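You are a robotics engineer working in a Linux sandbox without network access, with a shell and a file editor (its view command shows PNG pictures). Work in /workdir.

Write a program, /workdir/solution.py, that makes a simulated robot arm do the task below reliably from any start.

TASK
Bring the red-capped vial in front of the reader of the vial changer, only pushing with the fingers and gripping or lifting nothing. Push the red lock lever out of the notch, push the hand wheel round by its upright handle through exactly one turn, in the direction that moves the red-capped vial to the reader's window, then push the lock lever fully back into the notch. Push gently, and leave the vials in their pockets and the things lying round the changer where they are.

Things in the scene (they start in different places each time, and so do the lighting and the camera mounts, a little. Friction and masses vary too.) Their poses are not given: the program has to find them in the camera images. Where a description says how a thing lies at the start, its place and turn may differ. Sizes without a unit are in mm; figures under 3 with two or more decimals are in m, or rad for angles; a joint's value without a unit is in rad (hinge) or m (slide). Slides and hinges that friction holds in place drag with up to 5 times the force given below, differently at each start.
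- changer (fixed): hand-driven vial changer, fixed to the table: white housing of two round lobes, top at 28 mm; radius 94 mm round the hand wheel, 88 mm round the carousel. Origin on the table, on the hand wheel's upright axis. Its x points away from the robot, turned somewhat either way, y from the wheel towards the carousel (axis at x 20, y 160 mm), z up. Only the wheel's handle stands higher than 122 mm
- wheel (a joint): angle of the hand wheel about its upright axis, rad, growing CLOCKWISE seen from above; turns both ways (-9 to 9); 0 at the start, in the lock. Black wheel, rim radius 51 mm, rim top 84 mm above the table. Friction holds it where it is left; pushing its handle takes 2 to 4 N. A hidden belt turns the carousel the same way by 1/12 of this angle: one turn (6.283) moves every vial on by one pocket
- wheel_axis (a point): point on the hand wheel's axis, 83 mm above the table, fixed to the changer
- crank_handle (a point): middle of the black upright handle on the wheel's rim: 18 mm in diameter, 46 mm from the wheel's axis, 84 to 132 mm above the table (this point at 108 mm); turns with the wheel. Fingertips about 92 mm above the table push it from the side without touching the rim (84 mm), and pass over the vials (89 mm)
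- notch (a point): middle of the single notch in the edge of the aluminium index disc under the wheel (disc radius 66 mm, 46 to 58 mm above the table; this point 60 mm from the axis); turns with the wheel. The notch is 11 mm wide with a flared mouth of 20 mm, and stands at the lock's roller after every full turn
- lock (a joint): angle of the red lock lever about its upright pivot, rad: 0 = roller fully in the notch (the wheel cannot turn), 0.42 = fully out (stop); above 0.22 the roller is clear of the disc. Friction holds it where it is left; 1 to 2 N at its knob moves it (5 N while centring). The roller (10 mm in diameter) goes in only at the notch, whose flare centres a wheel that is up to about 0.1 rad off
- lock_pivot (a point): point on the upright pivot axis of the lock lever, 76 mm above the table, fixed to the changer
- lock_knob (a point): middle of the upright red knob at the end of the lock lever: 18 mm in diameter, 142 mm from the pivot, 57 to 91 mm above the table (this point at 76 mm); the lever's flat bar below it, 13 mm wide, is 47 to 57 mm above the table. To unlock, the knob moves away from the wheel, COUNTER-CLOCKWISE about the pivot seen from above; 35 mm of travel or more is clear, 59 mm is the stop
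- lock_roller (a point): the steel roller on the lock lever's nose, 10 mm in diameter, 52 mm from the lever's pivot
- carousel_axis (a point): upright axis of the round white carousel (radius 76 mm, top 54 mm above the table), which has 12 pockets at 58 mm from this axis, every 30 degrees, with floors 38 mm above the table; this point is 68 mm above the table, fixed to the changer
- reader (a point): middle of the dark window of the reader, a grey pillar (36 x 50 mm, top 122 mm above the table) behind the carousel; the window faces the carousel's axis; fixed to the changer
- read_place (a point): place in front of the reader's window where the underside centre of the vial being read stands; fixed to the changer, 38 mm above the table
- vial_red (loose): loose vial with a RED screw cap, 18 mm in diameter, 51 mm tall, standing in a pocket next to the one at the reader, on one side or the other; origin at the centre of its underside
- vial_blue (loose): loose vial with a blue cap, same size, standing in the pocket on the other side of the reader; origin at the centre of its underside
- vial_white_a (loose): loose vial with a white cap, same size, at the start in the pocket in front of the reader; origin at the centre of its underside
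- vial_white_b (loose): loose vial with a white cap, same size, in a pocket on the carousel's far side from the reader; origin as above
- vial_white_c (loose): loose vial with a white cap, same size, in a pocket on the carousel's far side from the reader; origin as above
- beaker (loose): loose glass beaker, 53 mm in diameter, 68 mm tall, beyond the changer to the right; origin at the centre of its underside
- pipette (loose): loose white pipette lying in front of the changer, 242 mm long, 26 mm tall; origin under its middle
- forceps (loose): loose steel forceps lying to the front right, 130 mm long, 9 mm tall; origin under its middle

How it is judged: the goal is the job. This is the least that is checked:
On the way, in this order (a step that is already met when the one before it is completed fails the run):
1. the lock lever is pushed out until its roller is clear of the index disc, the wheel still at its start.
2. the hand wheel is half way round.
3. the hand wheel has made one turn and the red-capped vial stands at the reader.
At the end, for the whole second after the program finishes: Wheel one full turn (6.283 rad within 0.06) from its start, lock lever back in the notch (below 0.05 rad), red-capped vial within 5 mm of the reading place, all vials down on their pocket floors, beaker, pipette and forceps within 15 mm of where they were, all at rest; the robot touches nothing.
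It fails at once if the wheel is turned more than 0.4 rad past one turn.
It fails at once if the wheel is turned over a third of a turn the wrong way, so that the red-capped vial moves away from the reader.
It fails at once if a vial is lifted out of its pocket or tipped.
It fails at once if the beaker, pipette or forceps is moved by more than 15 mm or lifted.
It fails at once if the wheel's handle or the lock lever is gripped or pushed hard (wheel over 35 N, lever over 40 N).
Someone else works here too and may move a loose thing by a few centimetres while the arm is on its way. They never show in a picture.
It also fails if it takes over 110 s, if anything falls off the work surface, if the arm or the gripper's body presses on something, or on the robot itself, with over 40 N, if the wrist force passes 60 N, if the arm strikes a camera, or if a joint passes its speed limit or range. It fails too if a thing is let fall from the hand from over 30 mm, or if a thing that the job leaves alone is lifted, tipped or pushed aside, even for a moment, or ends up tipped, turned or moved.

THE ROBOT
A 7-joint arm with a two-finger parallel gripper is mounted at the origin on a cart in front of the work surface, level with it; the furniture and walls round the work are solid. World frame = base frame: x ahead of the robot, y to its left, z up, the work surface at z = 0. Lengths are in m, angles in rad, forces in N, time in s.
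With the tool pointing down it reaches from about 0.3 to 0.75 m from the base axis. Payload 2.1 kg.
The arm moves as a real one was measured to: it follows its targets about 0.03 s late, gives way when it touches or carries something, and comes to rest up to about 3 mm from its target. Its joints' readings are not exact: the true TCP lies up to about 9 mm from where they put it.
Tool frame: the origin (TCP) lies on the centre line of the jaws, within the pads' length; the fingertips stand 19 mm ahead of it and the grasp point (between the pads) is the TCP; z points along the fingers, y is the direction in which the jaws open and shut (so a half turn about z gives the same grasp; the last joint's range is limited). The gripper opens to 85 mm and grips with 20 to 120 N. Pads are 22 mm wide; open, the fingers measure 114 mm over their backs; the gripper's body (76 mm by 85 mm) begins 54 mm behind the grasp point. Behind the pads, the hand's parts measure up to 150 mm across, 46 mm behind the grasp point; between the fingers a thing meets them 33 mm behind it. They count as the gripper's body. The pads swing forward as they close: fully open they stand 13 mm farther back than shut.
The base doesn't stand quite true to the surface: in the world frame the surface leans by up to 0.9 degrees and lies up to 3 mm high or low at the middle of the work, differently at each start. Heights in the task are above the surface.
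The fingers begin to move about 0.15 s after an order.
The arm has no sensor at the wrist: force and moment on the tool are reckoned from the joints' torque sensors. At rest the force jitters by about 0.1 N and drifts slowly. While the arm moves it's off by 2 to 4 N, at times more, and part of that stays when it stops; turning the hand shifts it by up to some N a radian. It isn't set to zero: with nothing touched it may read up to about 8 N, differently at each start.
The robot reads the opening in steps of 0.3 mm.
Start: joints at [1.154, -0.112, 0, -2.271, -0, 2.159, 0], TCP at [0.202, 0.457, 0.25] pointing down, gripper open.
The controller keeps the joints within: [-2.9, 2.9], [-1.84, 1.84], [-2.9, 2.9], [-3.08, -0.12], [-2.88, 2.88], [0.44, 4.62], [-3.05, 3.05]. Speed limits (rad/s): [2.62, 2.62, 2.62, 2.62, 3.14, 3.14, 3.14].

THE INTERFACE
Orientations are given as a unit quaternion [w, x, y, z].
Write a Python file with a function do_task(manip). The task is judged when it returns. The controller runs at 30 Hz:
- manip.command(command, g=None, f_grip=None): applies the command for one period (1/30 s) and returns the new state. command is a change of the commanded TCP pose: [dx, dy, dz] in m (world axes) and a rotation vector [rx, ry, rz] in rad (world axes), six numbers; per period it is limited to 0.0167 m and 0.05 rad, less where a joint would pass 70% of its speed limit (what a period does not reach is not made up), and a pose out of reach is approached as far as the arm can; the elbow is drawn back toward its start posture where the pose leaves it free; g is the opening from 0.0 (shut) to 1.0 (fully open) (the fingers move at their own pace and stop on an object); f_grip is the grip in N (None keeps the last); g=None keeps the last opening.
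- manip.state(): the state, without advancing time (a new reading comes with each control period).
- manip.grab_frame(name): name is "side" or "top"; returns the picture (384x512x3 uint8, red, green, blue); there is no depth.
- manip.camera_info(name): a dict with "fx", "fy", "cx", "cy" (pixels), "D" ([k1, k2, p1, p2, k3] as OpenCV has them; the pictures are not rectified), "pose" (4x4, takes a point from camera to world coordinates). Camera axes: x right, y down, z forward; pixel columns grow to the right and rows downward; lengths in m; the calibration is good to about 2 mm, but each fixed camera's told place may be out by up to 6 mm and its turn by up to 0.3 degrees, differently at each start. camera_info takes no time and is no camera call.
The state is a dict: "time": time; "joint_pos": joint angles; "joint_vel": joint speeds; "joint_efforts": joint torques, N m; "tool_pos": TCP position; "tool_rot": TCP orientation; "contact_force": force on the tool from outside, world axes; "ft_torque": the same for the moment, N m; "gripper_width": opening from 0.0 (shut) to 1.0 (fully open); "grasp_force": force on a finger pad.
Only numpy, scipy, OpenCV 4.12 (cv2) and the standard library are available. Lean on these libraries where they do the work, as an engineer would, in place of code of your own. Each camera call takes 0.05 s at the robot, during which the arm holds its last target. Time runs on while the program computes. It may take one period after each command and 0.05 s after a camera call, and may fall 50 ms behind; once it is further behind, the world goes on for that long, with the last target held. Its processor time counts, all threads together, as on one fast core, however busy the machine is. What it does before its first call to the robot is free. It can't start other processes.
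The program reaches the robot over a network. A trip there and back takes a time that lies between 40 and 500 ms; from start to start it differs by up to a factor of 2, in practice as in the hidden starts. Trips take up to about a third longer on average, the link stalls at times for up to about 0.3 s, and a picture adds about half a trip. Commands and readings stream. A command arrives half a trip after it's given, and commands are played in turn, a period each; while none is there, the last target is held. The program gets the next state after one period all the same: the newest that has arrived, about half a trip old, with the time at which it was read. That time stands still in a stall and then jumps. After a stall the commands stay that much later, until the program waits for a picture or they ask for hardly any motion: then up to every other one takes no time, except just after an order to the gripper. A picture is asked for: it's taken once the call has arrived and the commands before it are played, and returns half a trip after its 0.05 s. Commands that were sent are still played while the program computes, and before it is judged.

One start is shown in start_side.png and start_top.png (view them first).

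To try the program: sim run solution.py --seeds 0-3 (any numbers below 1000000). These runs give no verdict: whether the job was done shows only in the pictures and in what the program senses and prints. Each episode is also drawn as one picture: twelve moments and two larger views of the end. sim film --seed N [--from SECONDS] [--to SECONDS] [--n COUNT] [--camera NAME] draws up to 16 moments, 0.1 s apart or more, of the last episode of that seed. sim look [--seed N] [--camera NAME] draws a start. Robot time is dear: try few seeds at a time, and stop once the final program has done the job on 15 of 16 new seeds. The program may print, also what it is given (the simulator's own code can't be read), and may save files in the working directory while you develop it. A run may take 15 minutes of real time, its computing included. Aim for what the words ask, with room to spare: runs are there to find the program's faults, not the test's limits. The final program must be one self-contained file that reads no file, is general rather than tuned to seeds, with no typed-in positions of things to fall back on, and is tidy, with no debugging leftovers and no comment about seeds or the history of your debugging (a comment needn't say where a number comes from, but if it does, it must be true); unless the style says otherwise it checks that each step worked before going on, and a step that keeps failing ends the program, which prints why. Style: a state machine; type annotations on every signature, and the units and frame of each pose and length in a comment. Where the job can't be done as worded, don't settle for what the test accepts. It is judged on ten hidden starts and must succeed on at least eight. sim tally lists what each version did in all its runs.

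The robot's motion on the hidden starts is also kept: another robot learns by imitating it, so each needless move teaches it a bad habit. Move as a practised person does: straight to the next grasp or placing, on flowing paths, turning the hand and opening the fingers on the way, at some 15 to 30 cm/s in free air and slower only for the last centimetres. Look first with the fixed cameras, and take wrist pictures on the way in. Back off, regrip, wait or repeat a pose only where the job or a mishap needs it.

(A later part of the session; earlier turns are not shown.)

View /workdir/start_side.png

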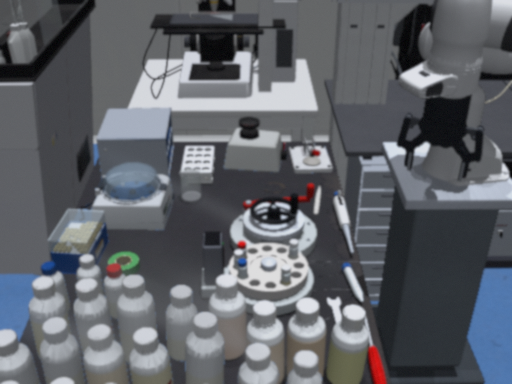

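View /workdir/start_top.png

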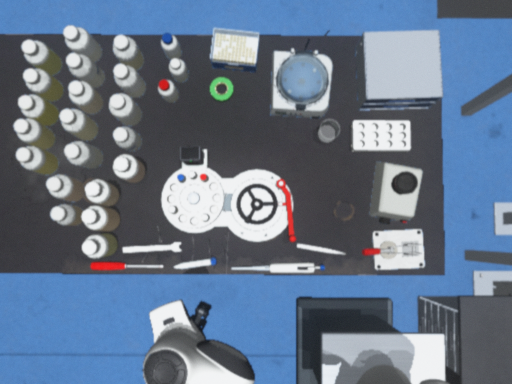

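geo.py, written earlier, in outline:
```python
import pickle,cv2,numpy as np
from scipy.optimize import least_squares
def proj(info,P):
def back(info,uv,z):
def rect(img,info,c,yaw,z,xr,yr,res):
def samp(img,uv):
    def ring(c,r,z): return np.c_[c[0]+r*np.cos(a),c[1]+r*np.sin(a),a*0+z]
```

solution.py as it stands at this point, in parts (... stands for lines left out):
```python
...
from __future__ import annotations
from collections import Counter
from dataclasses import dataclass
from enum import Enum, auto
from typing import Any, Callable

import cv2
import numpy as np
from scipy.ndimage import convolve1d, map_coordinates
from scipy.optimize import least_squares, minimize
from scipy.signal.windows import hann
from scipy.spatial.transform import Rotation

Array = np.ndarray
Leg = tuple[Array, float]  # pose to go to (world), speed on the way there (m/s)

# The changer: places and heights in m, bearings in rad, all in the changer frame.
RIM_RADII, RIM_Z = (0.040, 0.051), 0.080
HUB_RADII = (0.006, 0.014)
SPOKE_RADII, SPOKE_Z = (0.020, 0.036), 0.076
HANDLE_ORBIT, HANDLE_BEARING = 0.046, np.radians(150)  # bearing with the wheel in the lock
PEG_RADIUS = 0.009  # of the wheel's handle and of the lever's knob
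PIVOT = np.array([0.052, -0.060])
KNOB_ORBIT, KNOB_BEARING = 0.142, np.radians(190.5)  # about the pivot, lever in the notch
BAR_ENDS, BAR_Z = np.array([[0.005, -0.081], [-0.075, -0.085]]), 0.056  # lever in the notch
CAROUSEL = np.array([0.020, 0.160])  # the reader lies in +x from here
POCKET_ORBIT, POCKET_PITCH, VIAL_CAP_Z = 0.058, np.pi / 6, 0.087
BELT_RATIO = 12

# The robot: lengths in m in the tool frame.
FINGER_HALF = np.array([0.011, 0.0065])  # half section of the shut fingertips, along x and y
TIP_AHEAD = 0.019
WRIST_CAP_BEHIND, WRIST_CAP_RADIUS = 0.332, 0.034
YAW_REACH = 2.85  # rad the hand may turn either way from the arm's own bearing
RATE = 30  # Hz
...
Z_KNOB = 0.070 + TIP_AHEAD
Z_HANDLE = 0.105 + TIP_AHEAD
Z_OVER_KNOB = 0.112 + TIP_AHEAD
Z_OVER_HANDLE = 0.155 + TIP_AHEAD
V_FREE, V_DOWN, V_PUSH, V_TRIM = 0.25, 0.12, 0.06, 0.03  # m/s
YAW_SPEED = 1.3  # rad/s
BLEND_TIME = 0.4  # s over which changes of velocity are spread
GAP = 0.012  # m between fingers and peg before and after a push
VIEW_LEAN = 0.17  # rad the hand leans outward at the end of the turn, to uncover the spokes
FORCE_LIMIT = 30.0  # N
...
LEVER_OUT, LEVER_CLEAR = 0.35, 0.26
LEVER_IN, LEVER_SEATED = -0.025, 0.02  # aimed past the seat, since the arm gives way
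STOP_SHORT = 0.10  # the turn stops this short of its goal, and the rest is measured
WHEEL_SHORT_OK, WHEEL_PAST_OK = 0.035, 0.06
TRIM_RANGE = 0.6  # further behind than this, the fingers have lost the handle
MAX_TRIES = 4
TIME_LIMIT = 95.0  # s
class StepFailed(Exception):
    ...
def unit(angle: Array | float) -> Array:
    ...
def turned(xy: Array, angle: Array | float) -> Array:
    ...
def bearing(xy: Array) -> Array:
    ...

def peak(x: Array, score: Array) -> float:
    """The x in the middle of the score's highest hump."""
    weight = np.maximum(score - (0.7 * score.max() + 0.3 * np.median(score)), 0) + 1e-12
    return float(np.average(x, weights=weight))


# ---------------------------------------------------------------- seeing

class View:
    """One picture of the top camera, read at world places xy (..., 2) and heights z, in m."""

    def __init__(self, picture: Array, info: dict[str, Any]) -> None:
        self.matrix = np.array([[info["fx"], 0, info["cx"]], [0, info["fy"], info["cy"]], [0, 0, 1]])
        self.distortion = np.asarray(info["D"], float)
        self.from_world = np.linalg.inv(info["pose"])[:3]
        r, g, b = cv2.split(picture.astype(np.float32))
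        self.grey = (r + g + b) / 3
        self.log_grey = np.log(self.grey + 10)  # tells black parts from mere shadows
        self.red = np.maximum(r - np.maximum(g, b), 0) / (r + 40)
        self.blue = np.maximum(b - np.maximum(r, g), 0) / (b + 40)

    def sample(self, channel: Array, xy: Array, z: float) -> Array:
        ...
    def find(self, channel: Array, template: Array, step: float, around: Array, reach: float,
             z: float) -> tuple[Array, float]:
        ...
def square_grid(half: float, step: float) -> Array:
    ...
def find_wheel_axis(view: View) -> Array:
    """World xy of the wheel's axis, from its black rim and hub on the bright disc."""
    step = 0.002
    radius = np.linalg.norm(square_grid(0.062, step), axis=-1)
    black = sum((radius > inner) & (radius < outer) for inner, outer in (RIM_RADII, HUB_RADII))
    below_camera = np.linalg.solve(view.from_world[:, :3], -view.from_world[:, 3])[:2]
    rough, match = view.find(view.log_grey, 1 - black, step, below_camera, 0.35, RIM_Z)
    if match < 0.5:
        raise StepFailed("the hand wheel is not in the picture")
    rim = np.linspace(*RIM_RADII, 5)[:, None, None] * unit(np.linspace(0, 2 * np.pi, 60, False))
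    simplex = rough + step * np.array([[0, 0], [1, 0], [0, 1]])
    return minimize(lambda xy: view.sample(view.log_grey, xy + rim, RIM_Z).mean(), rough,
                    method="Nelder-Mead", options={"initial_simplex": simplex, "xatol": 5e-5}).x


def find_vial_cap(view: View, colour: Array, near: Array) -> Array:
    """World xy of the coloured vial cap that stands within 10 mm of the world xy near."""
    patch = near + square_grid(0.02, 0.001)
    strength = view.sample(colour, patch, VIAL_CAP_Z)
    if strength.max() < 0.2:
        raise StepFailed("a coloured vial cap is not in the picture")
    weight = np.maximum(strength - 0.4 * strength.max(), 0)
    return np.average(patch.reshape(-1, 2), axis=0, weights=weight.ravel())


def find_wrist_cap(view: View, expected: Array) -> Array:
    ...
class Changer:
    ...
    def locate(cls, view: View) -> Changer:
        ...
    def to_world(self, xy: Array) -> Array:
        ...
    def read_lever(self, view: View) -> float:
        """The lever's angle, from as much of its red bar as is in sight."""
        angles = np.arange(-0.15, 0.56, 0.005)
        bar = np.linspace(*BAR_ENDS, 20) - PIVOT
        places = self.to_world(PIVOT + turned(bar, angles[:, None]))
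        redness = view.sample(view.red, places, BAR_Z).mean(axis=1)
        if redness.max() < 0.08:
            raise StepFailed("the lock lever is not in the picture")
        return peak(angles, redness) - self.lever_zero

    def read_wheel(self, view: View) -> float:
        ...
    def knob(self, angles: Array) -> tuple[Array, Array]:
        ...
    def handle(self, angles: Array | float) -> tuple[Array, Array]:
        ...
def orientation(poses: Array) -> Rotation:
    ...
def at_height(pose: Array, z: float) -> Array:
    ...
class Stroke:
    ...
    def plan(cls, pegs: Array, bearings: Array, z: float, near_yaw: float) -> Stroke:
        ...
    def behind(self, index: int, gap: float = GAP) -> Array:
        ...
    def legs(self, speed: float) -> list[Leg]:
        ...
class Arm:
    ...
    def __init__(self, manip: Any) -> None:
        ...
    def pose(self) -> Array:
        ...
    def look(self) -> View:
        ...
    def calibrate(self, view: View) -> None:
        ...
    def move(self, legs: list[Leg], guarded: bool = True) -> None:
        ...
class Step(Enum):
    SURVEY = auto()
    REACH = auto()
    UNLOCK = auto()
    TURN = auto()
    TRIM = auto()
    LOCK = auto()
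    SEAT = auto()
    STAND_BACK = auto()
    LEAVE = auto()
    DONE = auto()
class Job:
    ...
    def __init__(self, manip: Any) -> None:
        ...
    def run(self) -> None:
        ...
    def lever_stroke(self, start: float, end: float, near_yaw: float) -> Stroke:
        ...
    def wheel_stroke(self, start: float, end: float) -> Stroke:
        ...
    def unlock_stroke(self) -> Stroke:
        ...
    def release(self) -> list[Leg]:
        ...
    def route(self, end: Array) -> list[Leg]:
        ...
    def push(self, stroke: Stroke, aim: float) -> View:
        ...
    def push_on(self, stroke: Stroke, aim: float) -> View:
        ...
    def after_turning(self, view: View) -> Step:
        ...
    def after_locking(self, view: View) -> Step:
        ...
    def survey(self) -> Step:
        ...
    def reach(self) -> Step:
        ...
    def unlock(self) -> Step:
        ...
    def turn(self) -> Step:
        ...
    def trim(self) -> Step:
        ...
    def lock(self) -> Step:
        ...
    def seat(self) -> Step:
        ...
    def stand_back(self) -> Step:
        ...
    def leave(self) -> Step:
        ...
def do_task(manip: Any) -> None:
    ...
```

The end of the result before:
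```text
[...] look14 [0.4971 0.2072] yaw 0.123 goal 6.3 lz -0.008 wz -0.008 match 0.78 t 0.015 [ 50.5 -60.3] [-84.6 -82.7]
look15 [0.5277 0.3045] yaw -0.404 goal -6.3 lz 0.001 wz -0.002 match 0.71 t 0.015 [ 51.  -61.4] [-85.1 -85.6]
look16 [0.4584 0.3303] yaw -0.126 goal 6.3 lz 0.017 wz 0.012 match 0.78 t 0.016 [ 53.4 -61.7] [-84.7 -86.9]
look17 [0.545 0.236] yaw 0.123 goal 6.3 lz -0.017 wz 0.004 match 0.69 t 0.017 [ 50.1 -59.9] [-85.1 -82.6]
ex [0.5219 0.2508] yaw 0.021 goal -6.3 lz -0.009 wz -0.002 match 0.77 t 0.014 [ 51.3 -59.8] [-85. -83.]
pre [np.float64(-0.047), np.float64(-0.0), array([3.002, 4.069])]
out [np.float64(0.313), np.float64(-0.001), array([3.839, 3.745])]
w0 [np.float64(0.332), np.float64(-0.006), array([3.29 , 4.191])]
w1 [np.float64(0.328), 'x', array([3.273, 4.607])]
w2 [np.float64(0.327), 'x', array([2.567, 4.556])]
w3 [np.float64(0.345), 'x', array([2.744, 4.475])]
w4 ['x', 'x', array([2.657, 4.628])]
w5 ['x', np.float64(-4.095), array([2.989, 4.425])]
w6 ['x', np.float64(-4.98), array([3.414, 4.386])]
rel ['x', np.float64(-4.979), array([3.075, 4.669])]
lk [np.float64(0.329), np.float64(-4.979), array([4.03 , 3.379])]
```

```bash
cd /workdir; cat > t2.py <<'E'
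import pickle,numpy as np,cv2
import solution as S
np.set_printoptions(linewidth=200,suppress=True)
D=[pickle.load(open(f'data/c{k}.pkl','rb')) for k in range(6)]
L=[(d['top'][0],d['top_info']) for d in D]+[(cv2.imread(f'pics/look_{i}.png')[...,::-1],D[5]['top_info']) for i in range(2,18)]
A=[]
for img,info in L:
    v=S.View(img,info); c=S.Changer.locate(v); f=img.astype(np.float32); red=(f[...,0]-(f[...,1]+f[...,2])/2)
    ys=np.arange(-.097,-.07,.0005); row=[]
    for x in (.012,-.012,-.025,-.04,-.055,-.07):
        w=np.mean([v.sample(red,c.to_world(np.c_[ys*0+x+dx,ys]),.056) for dx in (-.004,0,.004)],0); row.append(np.average(ys,weights=(w-.4*w.max()).clip(0))*1e3)
    p=c.to_world(S.PIVOT)+S.square_grid(.014,.0005); w=v.sample(f[...,1],p,.074)*(np.linalg.norm(p-c.to_world(S.PIVOT),axis=-1)<.008); w=(w-.6*w.max()).clip(0)
    pv=S.turned(np.average(p.reshape(-1,2),0,w.ravel())-c.axis,-c.yaw)*1e3
    A.append(np.r_[row,pv]); print(A[-1].round(1),round(c.yaw,2),round(c.lever_zero,3))
print(np.mean(A,0),np.std(A,0))
cv2.imwrite('m.png',np.hstack([cv2.resize(L[k][0][150:260,250:350,::-1],None,fx=9,fy=9,interpolation=0) for k in (4,1)]))
E
python3 t2.py
```

View /workdir/m.png

```text
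[-79.4 -80.7 -81.3 -82.1 -82.3 -82.9  49.9 -59.7] 0.02 -0.011
[-81.6 -83.3 -84.1 -85.1 -86.  -86.9  52.2 -61.8] 0.24 0.018
[-79.9 -81.7 -82.5 -83.2 -83.9 -84.7  51.3 -60.6] 0.15 -0.001
[-79.6 -81.2 -82.4 -83.5 -83.8 -84.5  50.9 -60.6] -0.37 -0.001
[-77.4 -78.7 -79.6 -80.4 -80.8 -81.4  50.2 -58.4] -0.0 -0.029
[-79.8 -81.5 -82.4 -83.2 -84.  -85.   50.7 -61.1] -0.1 -0.001
[-79.9 -81.6 -82.9 -83.9 -84.6 -85.5  51.5 -62.2] -0.37 0.004
[-80.7 -82.1 -83.1 -84.  -84.4 -85.3  52.7 -61. ] 0.03 0.007
[-79.7 -81.5 -82.9 -84.  -84.7 -85.4  51.8 -61.4] -0.68 0.003
[-82.2 -83.6 -84.7 -85.4 -86.1 -86.9  52.1 -62.7] 0.21 0.021
[-83.7 -84.8 -85.7 -86.6 -87.1 -87.9  50.1 -63.5] -0.12 0.031
[-82.7 -84.2 -85.2 -86.1 -86.6 -87.5  51.9 -63.1] 0.02 0.027
[-80.8 -82.7 -83.7 -84.7 -85.4 -86.1  52.5 -61.9] 0.19 0.011
[-81.2 -83.1 -84.2 -85.  -85.8 -86.6  54.3 -62. ] 0.02 0.018
[-79.8 -81.1 -82.1 -82.8 -83.2 -83.6  49.4 -61.2] -0.21 -0.007
[-79.7 -81.1 -82.4 -83.4 -84.1 -84.8  50.9 -62.1] -0.25 -0.002
[-81.  -82.3 -83.2 -84.  -84.7 -85.6  50.8 -61.4] 0.17 0.006
[-81.  -83.1 -84.2 -85.1 -86.  -87.1  53.2 -61.9] -0.42 0.019
[-79.9 -81.2 -81.9 -82.6 -83.  -83.6  50.4 -60.4] 0.12 -0.008
[-80.8 -82.1 -82.9 -83.2 -83.8 -84.6  50.1 -61.5] -0.4 0.001
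[-81.3 -82.8 -84.1 -85.3 -85.8 -86.6  53.7 -62.1] -0.13 0.017
[-79.2 -80.3 -81.1 -81.8 -82.4 -83.   49.7 -60.1] 0.12 -0.017
[-80.51036891 -82.0298927  -83.02932769 -83.89525349 -84.48574129 -85.25969443  51.37684863 -61.40018505] [1.30281092 1.34965728 1.39022095 1.44656836 1.53938399 1.61789973 1.29185235 1.13691598]
```

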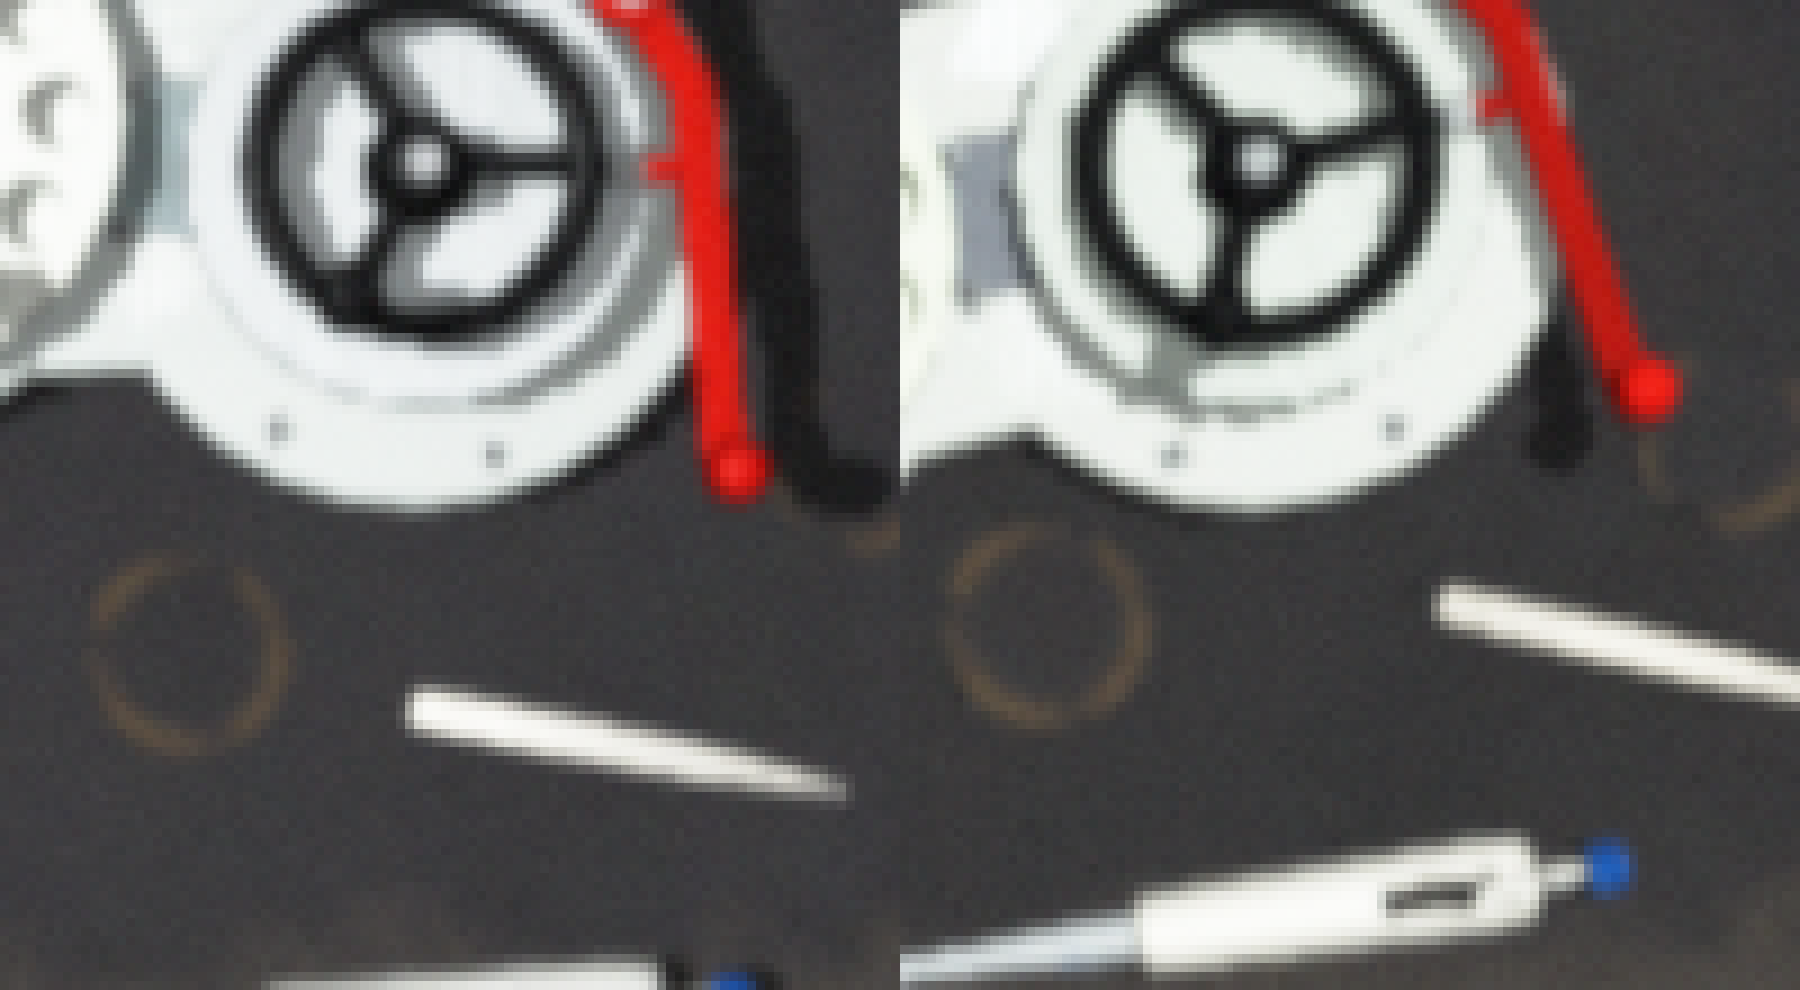

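```bash
cd /workdir; cat > t3.py <<'E'
import pickle,numpy as np,cv2
import solution as S
from scipy.optimize import minimize
np.set_printoptions(linewidth=200,suppress=True)
D=[pickle.load(open(f'data/c{k}.pkl','rb')) for k in range(6)]
L=[(d['top'][0],d['top_info']) for d in D]+[(cv2.imread(f'pics/look_{i}.png')[...,::-1],D[5]['top_info']) for i in (3,12,15,17,7,6)]
for img,info in L:
    v=S.View(img,info); c=S.Changer.locate(v)
    g=S.square_grid(.01,.0005); w=v.sample(v.grey,c.axis+g,.083)*(np.linalg.norm(g,axis=-1)<.009); w=(w-.45*w.max()).clip(0)
    hub=np.average(g.reshape(-1,2),0,w.ravel()); o=[hub]
    U=S.unit(np.linspace(0,2*np.pi,60,False))
    pr=v.sample(v.grey,c.axis+np.arange(.036,.056,.002)[:,None,None]*U,.08).mean(1)
    for rr in ((.0455,),(.043,.048)):
        rim=np.array(rr)[:,None,None]*U
        o.append(minimize(lambda xy:v.sample(v.log_grey,xy+rim,.08).mean(),c.axis,method='Nelder-Mead',options={'initial_simplex':c.axis+.002*np.array([[0,0],[1,0],[0,1]]),'xatol':2e-5}).x-c.axis)
    print(np.round(np.concatenate(o)*1e3,1),round(c.lever_zero,3),pr.round())
E
python3 t3.py
```

```text
[ 0.3  0.8 -0.7  0.2 -0.4  0.5] -0.011 [213. 191. 141.  80.  43.  36.  57. 116. 188. 232. 245.]
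[ 2.4 -1.8  0.9 -0.4  0.7 -0.6] 0.018 [184. 153. 107.  62.  37.  32.  50.  94. 153. 200. 222.]
[ 0.3 -0.1 -0.2  0.2  0.1  0.1] -0.001 [220. 206. 161.  96.  56.  51.  71. 131. 201. 236. 244.]
[0.8 0.3 0.1 0.4 0.  0.2] -0.001 [218. 202. 156.  92.  49.  41.  66. 127. 195. 231. 241.]
[ 1.   1.9  0.   0.9 -0.1  1.2] -0.029 [161. 135.  99.  66.  42.  36.  52.  89. 137. 182. 209.]
[ 1.2 -0.9  0.3  0.4  0.2 -0.2] -0.001 [211. 189. 140.  82.  50.  47.  69. 127. 192. 229. 240.]
[0.9 0.3 0.5 0.6 0.3 0.6] 0.007 [182. 178. 153. 105.  59.  36.  42.  81. 143. 194. 215.]
[-0.  -1.4 -0.2 -0.1 -0.3 -0.5] 0.006 [171. 166. 137.  89.  50.  37.  53.  97. 154. 193. 207.]
[-0.3 -0.8 -0.6 -0.7 -0.2 -0.1] 0.001 [188. 174. 134.  82.  45.  39.  62. 119. 183. 221. 233.]
[ 0.  -0.4 -0.9  0.1 -0.3  0.1] -0.017 [172. 161. 129.  88.  62.  57.  72. 116. 169. 205. 216.]
[ 1.3 -0.6 -0.  -0.4  0.1 -0.2] 0.027 [214. 204. 174. 125.  87.  74.  76.  98. 149. 203. 230.]
[-0.6 -2.2 -0.3 -0.3 -0.1 -0.3] 0.031 [197. 171. 127.  81.  51.  40.  44.  70. 122. 182. 222.]
```

```bash
cd /workdir; python3 - <<'E'
s=open('solution.py').read()
a=s.index("    rim = np.linspace(*RIM_RADII, 5)"); b=s.index("def find_vial_cap")
s=s[:a]+'''    # Shadows beside the rim pull that match aside; the steel end of the shaft is free of them.
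    offsets = square_grid(HUB_MIDDLE, 0.0005)
    inside = np.linalg.norm(offsets, axis=-1) < HUB_MIDDLE
    return rough + centroid(offsets, view.sample(view.grey, rough + offsets, HUB_Z) * inside)


'''+s[b:]
s=s.replace('''    weight = np.maximum(strength - 0.4 * strength.max(), 0)
    return np.average(patch.reshape(-1, 2), axis=0, weights=weight.ravel())
''','''    return centroid(patch, strength)
''')
s=s.replace('''# ---------------------------------------------------------------- seeing
''','''def centroid(xy: Array, strength: Array) -> Array:
    """The middle of the strongest spot in a patch of places xy (n, n, 2)."""
    weight = np.maximum(strength - 0.45 * strength.max(), 0)
    return np.average(xy.reshape(-1, 2), axis=0, weights=weight.ravel())


# ---------------------------------------------------------------- seeing
''')
s=s.replace("HUB_RADII = (0.006, 0.014)","HUB_RADII, HUB_MIDDLE, HUB_Z = (0.006, 0.014), 0.010, 0.083  # black ring round the shaft's end")
s=s.replace("import least_squares, minimize","import least_squares")
s=s.replace("[[0.005, -0.081], [-0.075, -0.085]]","[[0.0, -0.0805], [-0.075, -0.0845]]")
s=s.replace("np.maximum(r - np.maximum(g, b), 0) / (r + 40)","np.maximum(r - np.maximum(g, b), 0) / 255")
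s=s.replace("np.maximum(b - np.maximum(r, g), 0) / (b + 40)","np.maximum(b - np.maximum(r, g), 0) / 255")
s=s.replace("strength.max() < 0.2","strength.max() < 0.1").replace("redness.max() < 0.08","redness.max() < 0.04")
open('solution.py','w').write(s)
E
python3 t1.py | cut -c1-90
cat > wrap.txt <<'E'

import pickle, os
class Rec:
    def __init__(s,m): s.m=m; s.log=[]; s.pics=[]
    def command(s,*a,**k):
        st=s.m.command(*a,**k); s.log.append((s.job.arm.target.copy(),st)); return st
    def state(s): return s.m.state()
    def camera_info(s,n): return s.m.camera_info(n)
    def grab_frame(s,n):
        f=s.m.grab_frame(n); s.pics.append((f,s.m.state(),s.job.arm.target.copy())); return f
def do_task(manip):
    r=Rec(manip); j=Job(r); r.job=j
    for n in 'survey reach unlock turn trim lock seat stand_back leave'.split():
        def w(f=getattr(j,n),n=n):
            try: return f()
            finally:
                st=manip.state()
                print(f"{n:7s} t={st['time']:.1f} lever={j.lever:.3f} wheel={j.wheel:.3f} aim={j.aim:.3f} defl={np.round((st['tool_pos']-j.arm.target[:3])*1e3,1)} F={np.round(st['contact_force']-j.arm.idle_force,1)}")
        setattr(j,n,w)
    j.run()
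    q=np.array([s['joint_pos'] for _,s in r.log]); F=max(np.linalg.norm(s['contact_force']-j.arm.idle_force) for _,s in r.log)
    print('axis',j.changer.axis.round(3),'yaw %.2f'%j.changer.yaw,'shift',(j.arm.shift[:2]*1e3).round(1),'q7 %.2f %.2f'%(q[:,6].min(),q[:,6].max()),'Fmax %.1f'%F)
    r.grab_frame('top')
    pickle.dump((r.log,r.pics,manip.camera_info('top'),vars(j.changer),j.arm.shift),open('data/r%03d.pkl'%len([f for f in os.listdir('data') if f[0]=='r']),'wb'))
E
cat solution.py wrap.txt > dbg.py; sim run dbg.py --seeds 0-1
```

```text
0 [0.5229 0.2516] yaw 0.024 goal -6.3 lz -0.002 wz -0.026 match 0.77 t 0.017 [ 51.1 -60.6]
1 [0.5429 0.2478] yaw 0.251 goal 6.3 lz -0.007 wz 0.000 match 0.75 t 0.011 [ 50.8 -59.8] [
2 [0.5019 0.2675] yaw 0.147 goal -6.3 lz 0.003 wz 0.000 match 0.77 t 0.012 [ 51.6 -60.6] [
3 [0.4898 0.2884] yaw -0.372 goal 6.3 lz 0.008 wz -0.006 match 0.80 t 0.012 [ 50.9 -60.9] 
4 [0.5588 0.2317] yaw -0.003 goal 6.3 lz -0.007 wz -0.037 match 0.75 t 0.012 [ 50.2 -60.5]
5 [0.5399 0.2718] yaw -0.091 goal -6.3 lz -0.006 wz 0.007 match 0.79 t 0.012 [ 50.8 -60.1]
look2 [0.469  0.3526] yaw -0.363 goal -6.3 lz -0.001 wz 0.018 match 0.79 t 0.013 [ 51.6 -6
look3 [0.4581 0.235 ] yaw 0.033 goal -6.3 lz 0.012 wz 0.006 match 0.76 t 0.011 [ 51.4 -61.
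look4 [0.485  0.2916] yaw -0.672 goal -6.3 lz 0.001 wz 0.001 match 0.78 t 0.013 [ 51.  -60
look5 [0.5781 0.3049] yaw 0.218 goal 6.3 lz 0.022 wz -0.002 match 0.77 t 0.012 [ 52.  -61.
look6 [0.5005 0.1909] yaw -0.121 goal 6.3 lz 0.015 wz 0.030 match 0.77 t 0.012 [ 51.4 -61.
look7 [0.5587 0.3044] yaw 0.025 goal -6.3 lz 0.022 wz -0.008 match 0.78 t 0.012 [ 51.5 -61
look8 [0.5356 0.2904] yaw 0.203 goal 6.3 lz 0.001 wz -0.009 match 0.78 t 0.012 [ 51.  -60.
look9 [0.535  0.2956] yaw 0.029 goal -6.3 lz 0.020 wz -0.016 match 0.78 t 0.012 [ 52.  -61
look10 [0.5278 0.2467] yaw -0.210 goal -6.3 lz -0.001 wz -0.014 match 0.78 t 0.012 [ 51.3 
look11 [0.5063 0.3555] yaw -0.241 goal -6.3 lz 0.006 wz -0.004 match 0.80 t 0.013 [ 51.8 -
look12 [0.5335 0.247 ] yaw 0.169 goal 6.3 lz -0.000 wz 0.021 match 0.70 t 0.013 [ 51.9 -59
look13 [0.4635 0.2604] yaw -0.406 goal 6.3 lz -0.001 wz -0.009 match 0.76 t 0.013 [ 51.  -
look14 [0.4974 0.2065] yaw 0.124 goal 6.3 lz -0.011 wz -0.002 match 0.78 t 0.013 [ 50.2 -5
look15 [0.5275 0.3037] yaw -0.402 goal -6.3 lz -0.001 wz 0.008 match 0.71 t 0.012 [ 51.2 -
look16 [0.4593 0.3301] yaw -0.122 goal 6.3 lz 0.020 wz -0.002 match 0.78 t 0.012 [ 52.5 -6
look17 [0.545  0.2356] yaw 0.123 goal 6.3 lz -0.014 wz 0.012 match 0.69 t 0.012 [ 50.6 -59
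ex [0.5229 0.2516] yaw 0.024 goal -6.3 lz -0.002 wz -0.025 match 0.77 t 0.011 [ 51.1 -60.6
pre [np.float64(-0.035), np.float64(-0.0), array([3.002, 4.069])]
out [np.float64(0.318), np.float64(-0.001), array([3.839, 3.745])]
w0 [np.float64(0.331), np.float64(0.011), array([3.29 , 4.191])]
w1 [np.float64(0.326), 'x', array([3.273, 4.607])]
w2 [np.float64(0.326), 'x', array([2.567, 4.556])]
w3 [np.float64(0.341), 'x', array([2.744, 4.475])]
w4 ['x', 'x', array([2.657, 4.628])]
w5 ['x', np.float64(-4.081), array([2.989, 4.425])]
w6 ['x', np.float64(-4.953), array([3.414, 4.386])]
rel ['x', np.float64(-4.954), array([3.075, 4.669])]
lk [np.float64(0.328), np.float64(-4.955), array([4.03 , 3.379])]
seed 0: ran (18.32 s)
  peaks (forces smoothed over 0.04 s; joint_speed as a share of its limit): {'wrist_N': 8.34, 'joint_speed': 0.64}
  printed:
    survey  t=0.2 lever=0.000 wheel=0.000 aim=0.000 defl=[-0.  0.  0.] F=[ 0.1 -0.1  0.2]
    reach   t=2.4 lever=0.000 wheel=0.000 aim=0.000 defl=[-0.3  1.6  0. ] F=[-3.8 -0.7 -2.9]
    unlock  t=4.6 lever=0.337 wheel=0.000 aim=0.350 defl=[-1.3  2.5 -0.2] F=[-6.8  2.6 -1.9]
    turn    t=12.0 lever=0.337 wheel=-6.191 aim=-6.183 defl=[-0.   0.7  0.3] F=[-0.7 -8.6 -1.5]
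    trim    t=12.8 lever=0.337 wheel=-6.264 aim=-6.276 defl=[0.  0.1 0.3] F=[-3.2 -9.5  1.1]
    lock    t=15.9 lever=-0.016 wheel=-6.274 aim=-0.025 defl=[ 3.8 -3.1  0.6] F=[  5.1 -12.5  -0.8]
    leave   t=16.6 lever=-0.016 wheel=-6.274 aim=-0.025 defl=[ 1.   2.  -4.3] F=[ 0.4 -7.  -0.8]
    done: wheel turned -6.274 rad, lever at -0.016 rad
    axis [0.523 0.252] yaw 0.02 shift [3.7 2.8] q7 -2.87 2.76 Fmax 20.9
seed 1: ran (22.49 s)
  peaks (forces smoothed over 0.04 s; joint_speed as a share of its limit): {'wrist_N': 10.39, 'joint_speed': 0.6}
  printed:
    survey  t=0.2 lever=0.000 wheel=0.000 aim=0.000 defl=[-0.  0.  0.] F=[-0.1 -0.  -0.1]
    reach   t=2.6 lever=0.000 wheel=0.000 aim=0.000 defl=[0.3 2.  0.3] F=[-3.8  3.7 -1. ]
    unlock  t=4.7 lever=0.327 wheel=0.000 aim=0.350 defl=[-3.   1.8  0.4] F=[-9.1  3.4  1.6]
    turn    t=12.0 lever=0.327 wheel=6.224 aim=6.183 defl=[1.6 1.2 1.3] F=[2.1 5.3 0.7]
    trim    t=14.5 lever=0.327 wheel=6.213 aim=6.243 defl=[0.2 0.1 0. ] F=[-0.5  1.5 -0.8]
    trim    t=15.3 lever=0.327 wheel=6.232 aim=6.313 defl=[ 0.9  1.6 -0.1] F=[ 1.6  1.8 -0.1]
    trim    t=16.1 lever=0.327 wheel=6.287 aim=6.364 defl=[ 0.7  1.4 -0.1] F=[ 0.3  3.7 -0.1]
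    lock    t=19.3 lever=0.327 wheel=6.287 aim=-0.025 defl=[ 5.7 -4.4  0.3] F=[10.1 -4.9 -2.1]
    LOCK failed: the lock lever is not in the picture
    stand_back t=20.5 lever=-0.008 wheel=6.301 aim=-0.025 defl=[ 0.1  0.8 -1.5] F=[2.5 1.6 0.1]
    leave   t=20.9 lever=-0.008 wheel=6.301 aim=-0.025 defl=[0.4 1.1 0.3] F=[1.2 0.3 0.6]
    done: wheel turned 6.301 rad, lever at -0.008 rad
    axis [0.543 0.248] yaw 0.25 shift [-2.4  9.5] q7 -2.65 2.34 Fmax 13.7
seed 0 drawn, picture: /workdir/pics/film_9_0.png
seed 1 drawn, picture: /workdir/pics/film_9_1.png
2 run
```

```bash
cd /workdir; cat > show.py <<'E'
import pickle,cv2,numpy as np,sys
from geo import rect
rows=[]
for k in sys.argv[1:]:
    log,pics,info,ch,sh=pickle.load(open(f'data/r{int(k):03d}.pkl','rb'))
    rows+=[rect(p[0],info,ch['axis'],ch['yaw'],.08,(-.17,.13),(-.17,.2),.001)[:300,:370] for p in pics[1:]]
while len(rows)%5: rows.append(rows[0]*0)
cv2.imwrite('m.png',np.vstack([np.hstack(rows[i:i+5]) for i in range(0,len(rows),5)])[...,::-1])
E
python3 show.py 0 1; python3 -c "
import pickle,numpy as np
for k,(a,b) in ((0,(5,12)),(1,(10.5,16.5))):
  log=pickle.load(open(f'data/r00{k}.pkl','rb'))[0]
  for c,s in log[::4]:
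    if a<s['time']<b: print(round(s['time'],2),(c[:3]*1e3).round(1),c[3].round(2),(s['tool_pos']*1e3).round(1),(s['contact_force']-log[0][1]['contact_force']).round(1),s['joint_pos'][6].round(2),round(s['grasp_force'],1))
"
```

View /workdir/m.png

View /workdir/pics/film_9_1.png

```text
5.01 [431.5 148.9 112. ] 2.13 [440.1 136.5  89.8] [-4.4 -1.8 -2.8] -1.85 0.0
5.12 [430.5 159.6 128.8] 2.21 [436.9 144.1  96.3] [-3.8 -2.5 -4. ] -1.83 0.0
5.27 [434.3 171.9 131. ] 2.37 [430.7 157.1 124.8] [-4.2 -1.  -0.5] -1.82 0.0
5.4 [438.7 184.5 131. ] 2.55 [430.6 167.4 138. ] [-5.9 -3.6 -0.5] -1.94 0.0
5.53 [443.2 197.1 131. ] 2.72 [435.5 178.8 130.3] [-5.6 -3.2 -2.4] -2.09 0.0
5.67 [447.7 209.6 131. ] 2.89 [442.  192.6 130.2] [-2.9 -3.7 -0.5] -2.25 0.0
5.81 [452.2 222.2 131. ] 3.07 [445.6 205.3 132.6] [-6.3 -3.  -1.4] -2.41 0.0
5.93 [456.6 234.6 130.7] 3.24 [450.1 217.3 131.5] [-5.6 -4.8 -1. ] -2.56 0.0
6.08 [460.  243.6 127.3] 3.35 [455.  231.1 131. ] [-6.2 -4.7 -2. ] -2.72 0.0
6.17 [463.2 249.9 124.2] 3.37 [457.7 239.2 131. ] [-4.  -6.   0.3] -2.81 0.0
6.33 [466.5 257.  124. ] 3.37 [460.9 247.1 125.6] [-5.7 -5.1  0.1] -2.87 0.0
6.47 [470.  264.2 124. ] 3.37 [465.5 253.2 123.6] [-6.7 -6.3 -0.7] -2.87 0.0
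6.61 [474.2 271.  124. ] 3.38 [468.3 259.4 124. ] [-6.9 -9.3 -2.1] -2.86 1.2
6.72 [479.1 277.3 124. ] 3.38 [471.8 265.7 124.1] [-5.9 -8.6 -1.5] -2.86 0.9
6.88 [484.2 283.4 124. ] 3.38 [476.6 273.7 124.1] [-7.6 -6.9 -0.5] -2.86 0.9
7.01 [489.9 289.  124. ] 3.33 [481.5 279.8 124.1] [-7.4 -9.3 -2. ] -2.85 1.0
7.12 [496.6 293.3 124. ] 3.2 [486.  284.3 124. ] [-7.3 -7.3 -0.1] -2.83 1.0
7.25 [503.9 296.3 124. ] 3.05 [492.  289.3 124. ] [-8.5 -9.5 -2. ] -2.74 1.1
7.4 [511.7 298.2 124. ] 2.89 [499.6 293.8 124.1] [-8.9 -7.2  0.2] -2.57 1.1
7.52 [519.6 298.8 124. ] 2.73 [506.1 296.4 124.3] [-8.6 -4.6 -0.1] -2.44 1.2
7.67 [527.5 298.1 124. ] 2.57 [515.3 298.6 124.4] [-10.7  -2.2  -0.2] -2.27 1.3
7.81 [535.3 296.1 124. ] 2.41 [523.3 299.  124.4] [-8.3 -1.7  0.1] -2.12 1.3
7.93 [542.6 293.  124. ] 2.25 [530.8 298.3 124.5] [-8.   1.8 -0.3] -1.99 1.4
8.07 [549.3 288.7 124. ] 2.09 [538.7 296.3 124.5] [-8.5  2.1 -0.2] -1.84 1.5
8.21 [555.3 283.5 124. ] 1.93 [546.7 292.8 124.5] [-7.2  3.6  0.6] -1.69 1.7
8.32 [560.3 277.3 124. ] 1.77 [552.5 289.1 124.5] [-3.9  4.8 -0.5] -1.58 1.8
8.46 [564.3 270.4 124. ] 1.61 [559.2 283.  124.5] [-1.4  5.1 -1.9] -1.43 1.9
8.61 [567.2 263.  124. ] 1.45 [565.  275.3 124.5] [-1.   5.7 -1.6] -1.27 1.9
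8.72 [568.8 255.2 124. ] 1.29 [568.3 268.5 124.6] [ 0.3  5.5 -1.2] -1.15 1.8
8.88 [569.2 247.3 124. ] 1.13 [571.4 259.7 124.4] [-0.2  5.4 -1.2] -0.99 1.5
8.99 [568.3 239.3 124. ] 0.97 [572.6 252.8 124.3] [ 2.7  5.1 -0.5] -0.87 1.7
9.14 [566.2 231.7 124. ] 0.81 [572.6 242.8 124.2] [ 5.1  3.5 -2. ] -0.71 1.7
9.25 [562.9 224.4 124. ] 0.65 [571.4 236.  124.1] [ 5.1  2.2 -1.4] -0.59 1.7
9.41 [558.4 217.8 124. ] 0.49 [568.2 226.6 123.9] [ 4.4  0.9 -2. ] -0.41 1.7
9.51 [553. 212. 124.] 0.33 [565.2 221.1 123.9] [ 6.5 -0.4 -2.8] -0.3 1.7
9.65 [546.7 207.1 124. ] 0.17 [559.9 214.2 123.8] [ 5.6 -2.3 -1.8] -0.15 1.6
9.8 [539.7 203.3 124. ] 0.01 [553.5 208.1 123.7] [ 8.5 -1.9 -1.3] 0.02 1.6
9.94 [532.2 200.6 124. ] -0.15 [546.  203.2 123.5] [ 7.8 -3.9 -3.1] 0.19 1.7
10.07 [524.4 199.1 124. ] -0.31 [538.4 199.9 123.4] [ 6.9 -3.9 -3.2] 0.35 1.6
10.19 [516.5 199.  124. ] -0.47 [531.4 198.1 123.3] [ 5.8 -6.3 -2.2] 0.49 1.6
10.33 [508.6 200.  124. ] -0.63 [523.  197.1 123.3] [ 6.5 -5.9 -3.3] 0.66 1.5
10.47 [501.  202.4 124. ] -0.78 [515.  197.6 123.4] [ 7.1 -6.1 -3. ] 0.82 1.4
10.61 [493.8 205.9 124. ] -0.94 [506.6 199.6 123.6] [ 6.7 -8.1 -2.1] 0.99 1.4
10.73 [487.3 210.5 124. ] -1.1 [499.4 202.7 123.7] [ 3.7 -8.7 -3.7] 1.15 1.4
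10.88 [481.6 216.  124. ] -1.26 [492.1 207.2 123.8] [ 3.1 -8.9 -3.1] 1.36 1.4
11.01 [476.9 222.4 124. ] -1.42 [486.  212.7 123.8] [  3.6 -10.3  -2.6] 1.56 1.3
11.14 [473.2 229.5 124. ] -1.58 [480.9 218.9 123.9] [  2.1 -10.2  -1.1] 1.78 1.2
11.25 [470.7 237.1 124. ] -1.74 [477.4 224.6 123.9] [  2.  -10.2  -1. ] 1.97 1.2
11.4 [469.5 244.4 124. ] -1.89 [473.6 233.  124.2] [  1.8 -11.5  -1.4] 2.24 1.1
11.54 [469.2 248.  124. ] -1.96 [469.4 240.6 124.3] [  1.1 -10.9  -1. ] 2.48 1.1
10.61 [566.3 285.1 124. ] 3.12 [576.  279.6 123.8] [ 5.6  0.  -1. ] -2.34 1.1
10.74 [558.8 287.9 124. ] 3.27 [570.5 284.7 123.8] [4.7 1.9 0.3] -2.47 1.2
10.87 [551.1 289.9 124. ] 3.35 [563.2 287.2 123.8] [ 4.5  2.9 -0.5] -2.58 1.2
11.0 [543.3 290.8 124. ] 3.35 [555.4 290.1 124.4] [ 4.8  3.7 -1.7] -2.65 1.2
11.14 [535.5 289.6 124. ] 3.35 [547.5 291.7 124.8] [ 4.1  3.9 -0.7] -2.64 1.1
11.28 [528.3 286.3 124. ] 3.35 [539.5 292.2 125.1] [ 3.3  5.6 -0. ] -2.61 0.9
11.41 [522.  281.4 124. ] 3.35 [532.3 289.5 125.2] [3.  7.5 0.7] -2.59 1.3
11.53 [516.9 276.1 124. ] 3.34 [526.7 285.7 125.4] [4.2 7.5 0. ] -2.57 1.4
11.67 [514.7 273.3 124. ] 3.34 [520.8 279.6 125.6] [1.6 7.3 0.4] -2.56 1.4
12.08 [514.5 273.1 124. ] 3.34 [516.2 274.2 125.3] [2.1 5.4 1. ] -2.57 0.6
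12.19 [514.5 273.1 124. ] 3.33 [516.1 274.2 125.3] [2.1 5.8 0.8] -2.57 0.7
12.32 [514.3 273.2 124. ] 3.24 [516.1 274.1 125.1] [1.9 5.9 2.3] -2.57 0.8
12.48 [514.  273.3 124. ] 3.08 [516.9 273.8 125.2] [2.  8.1 1.1] -2.48 1.0
12.61 [513.6 273.5 124. ] 2.9 [516.2 273.8 124.5] [0.6 6.7 1.3] -2.34 0.0
12.74 [513.2 273.6 124. ] 2.73 [514.5 273.8 123.6] [0.9 5.7 0.9] -2.18 0.0
12.88 [512.8 273.8 124. ] 2.56 [514.5 273.7 124.4] [ 2.2  5.2 -0.2] -2.0 0.0
13.01 [512.4 273.9 124. ] 2.38 [514.2 274.2 124.2] [2.6 3.5 1.8] -1.87 0.5
13.12 [512.  274.1 124. ] 2.21 [515.  274.4 124.6] [3.7 4.1 0.5] -1.72 0.8
13.28 [511.7 274.3 124. ] 2.04 [513.8 274.7 124.1] [2.9 5.1 1.2] -1.52 0.2
13.42 [511.3 274.4 124. ] 1.86 [512.6 274.3 123.8] [2.1 3.9 1. ] -1.36 0.0
13.53 [510.9 274.6 124. ] 1.69 [512.4 274.3 124. ] [ 3.5  2.4 -0.6] -1.22 0.0
13.68 [510.5 274.7 124. ] 1.52 [511.9 274.6 124. ] [2.1 2.3 0.5] -1.03 0.0
13.82 [510.1 274.9 124. ] 1.35 [511.5 274.7 123.9] [ 3.   1.8 -0.1] -0.85 0.0
13.95 [509.1 274.2 124. ] 1.25 [511.1 274.9 124. ] [1.2 1.8 1. ] -0.69 0.0
14.08 [508. 273. 124.] 1.25 [510.3 275.1 123.9] [2.1 1.5 1.3] -0.58 0.0
14.2 [507.8 272.8 124. ] 1.26 [508.7 274.4 123.8] [2.8 2.3 0.5] -0.57 0.0
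14.62 [507.7 272.8 124. ] 1.26 [507.8 273.3 124. ] [ 0.5  2.2 -0.6] -0.59 0.0
14.77 [506.9 271.8 124. ] 1.28 [507.8 273.3 124. ] [-0.1  1.8 -0.5] -0.59 0.0
14.9 [505.8 270.4 124. ] 1.32 [507.6 273.1 123.9] [0.6 3.5 0.1] -0.62 0.0
15.02 [505.5 270.1 124. ] 1.33 [506.7 272.1 123.9] [ 3.3  1.6 -0.6] -0.65 0.9
15.43 [505.5 270.1 124. ] 1.33 [506.5 271.7 123.9] [2.2 1.6 0.3] -0.66 0.7
15.53 [504.9 269.2 124. ] 1.35 [506.4 271.7 123.9] [ 2.   1.7 -0.3] -0.66 0.7
15.7 [504.1 268.2 124. ] 1.38 [506.1 271.5 123.9] [ 1.3  3.1 -0.4] -0.68 1.0
16.12 [504. 268. 124.] 1.38 [504.7 269.5 123.9] [ 0.8  3.4 -0.1] -0.71 0.7
16.25 [504.2 268.8 124. ] 1.38 [504.7 269.4 123.9] [0.6 3.3 0.1] -0.71 0.7
16.38 [505.5 275.5 127.7] 1.38 [504.6 269.7 123.9] [0.1 0.8 0.4] -0.71 0.0
```

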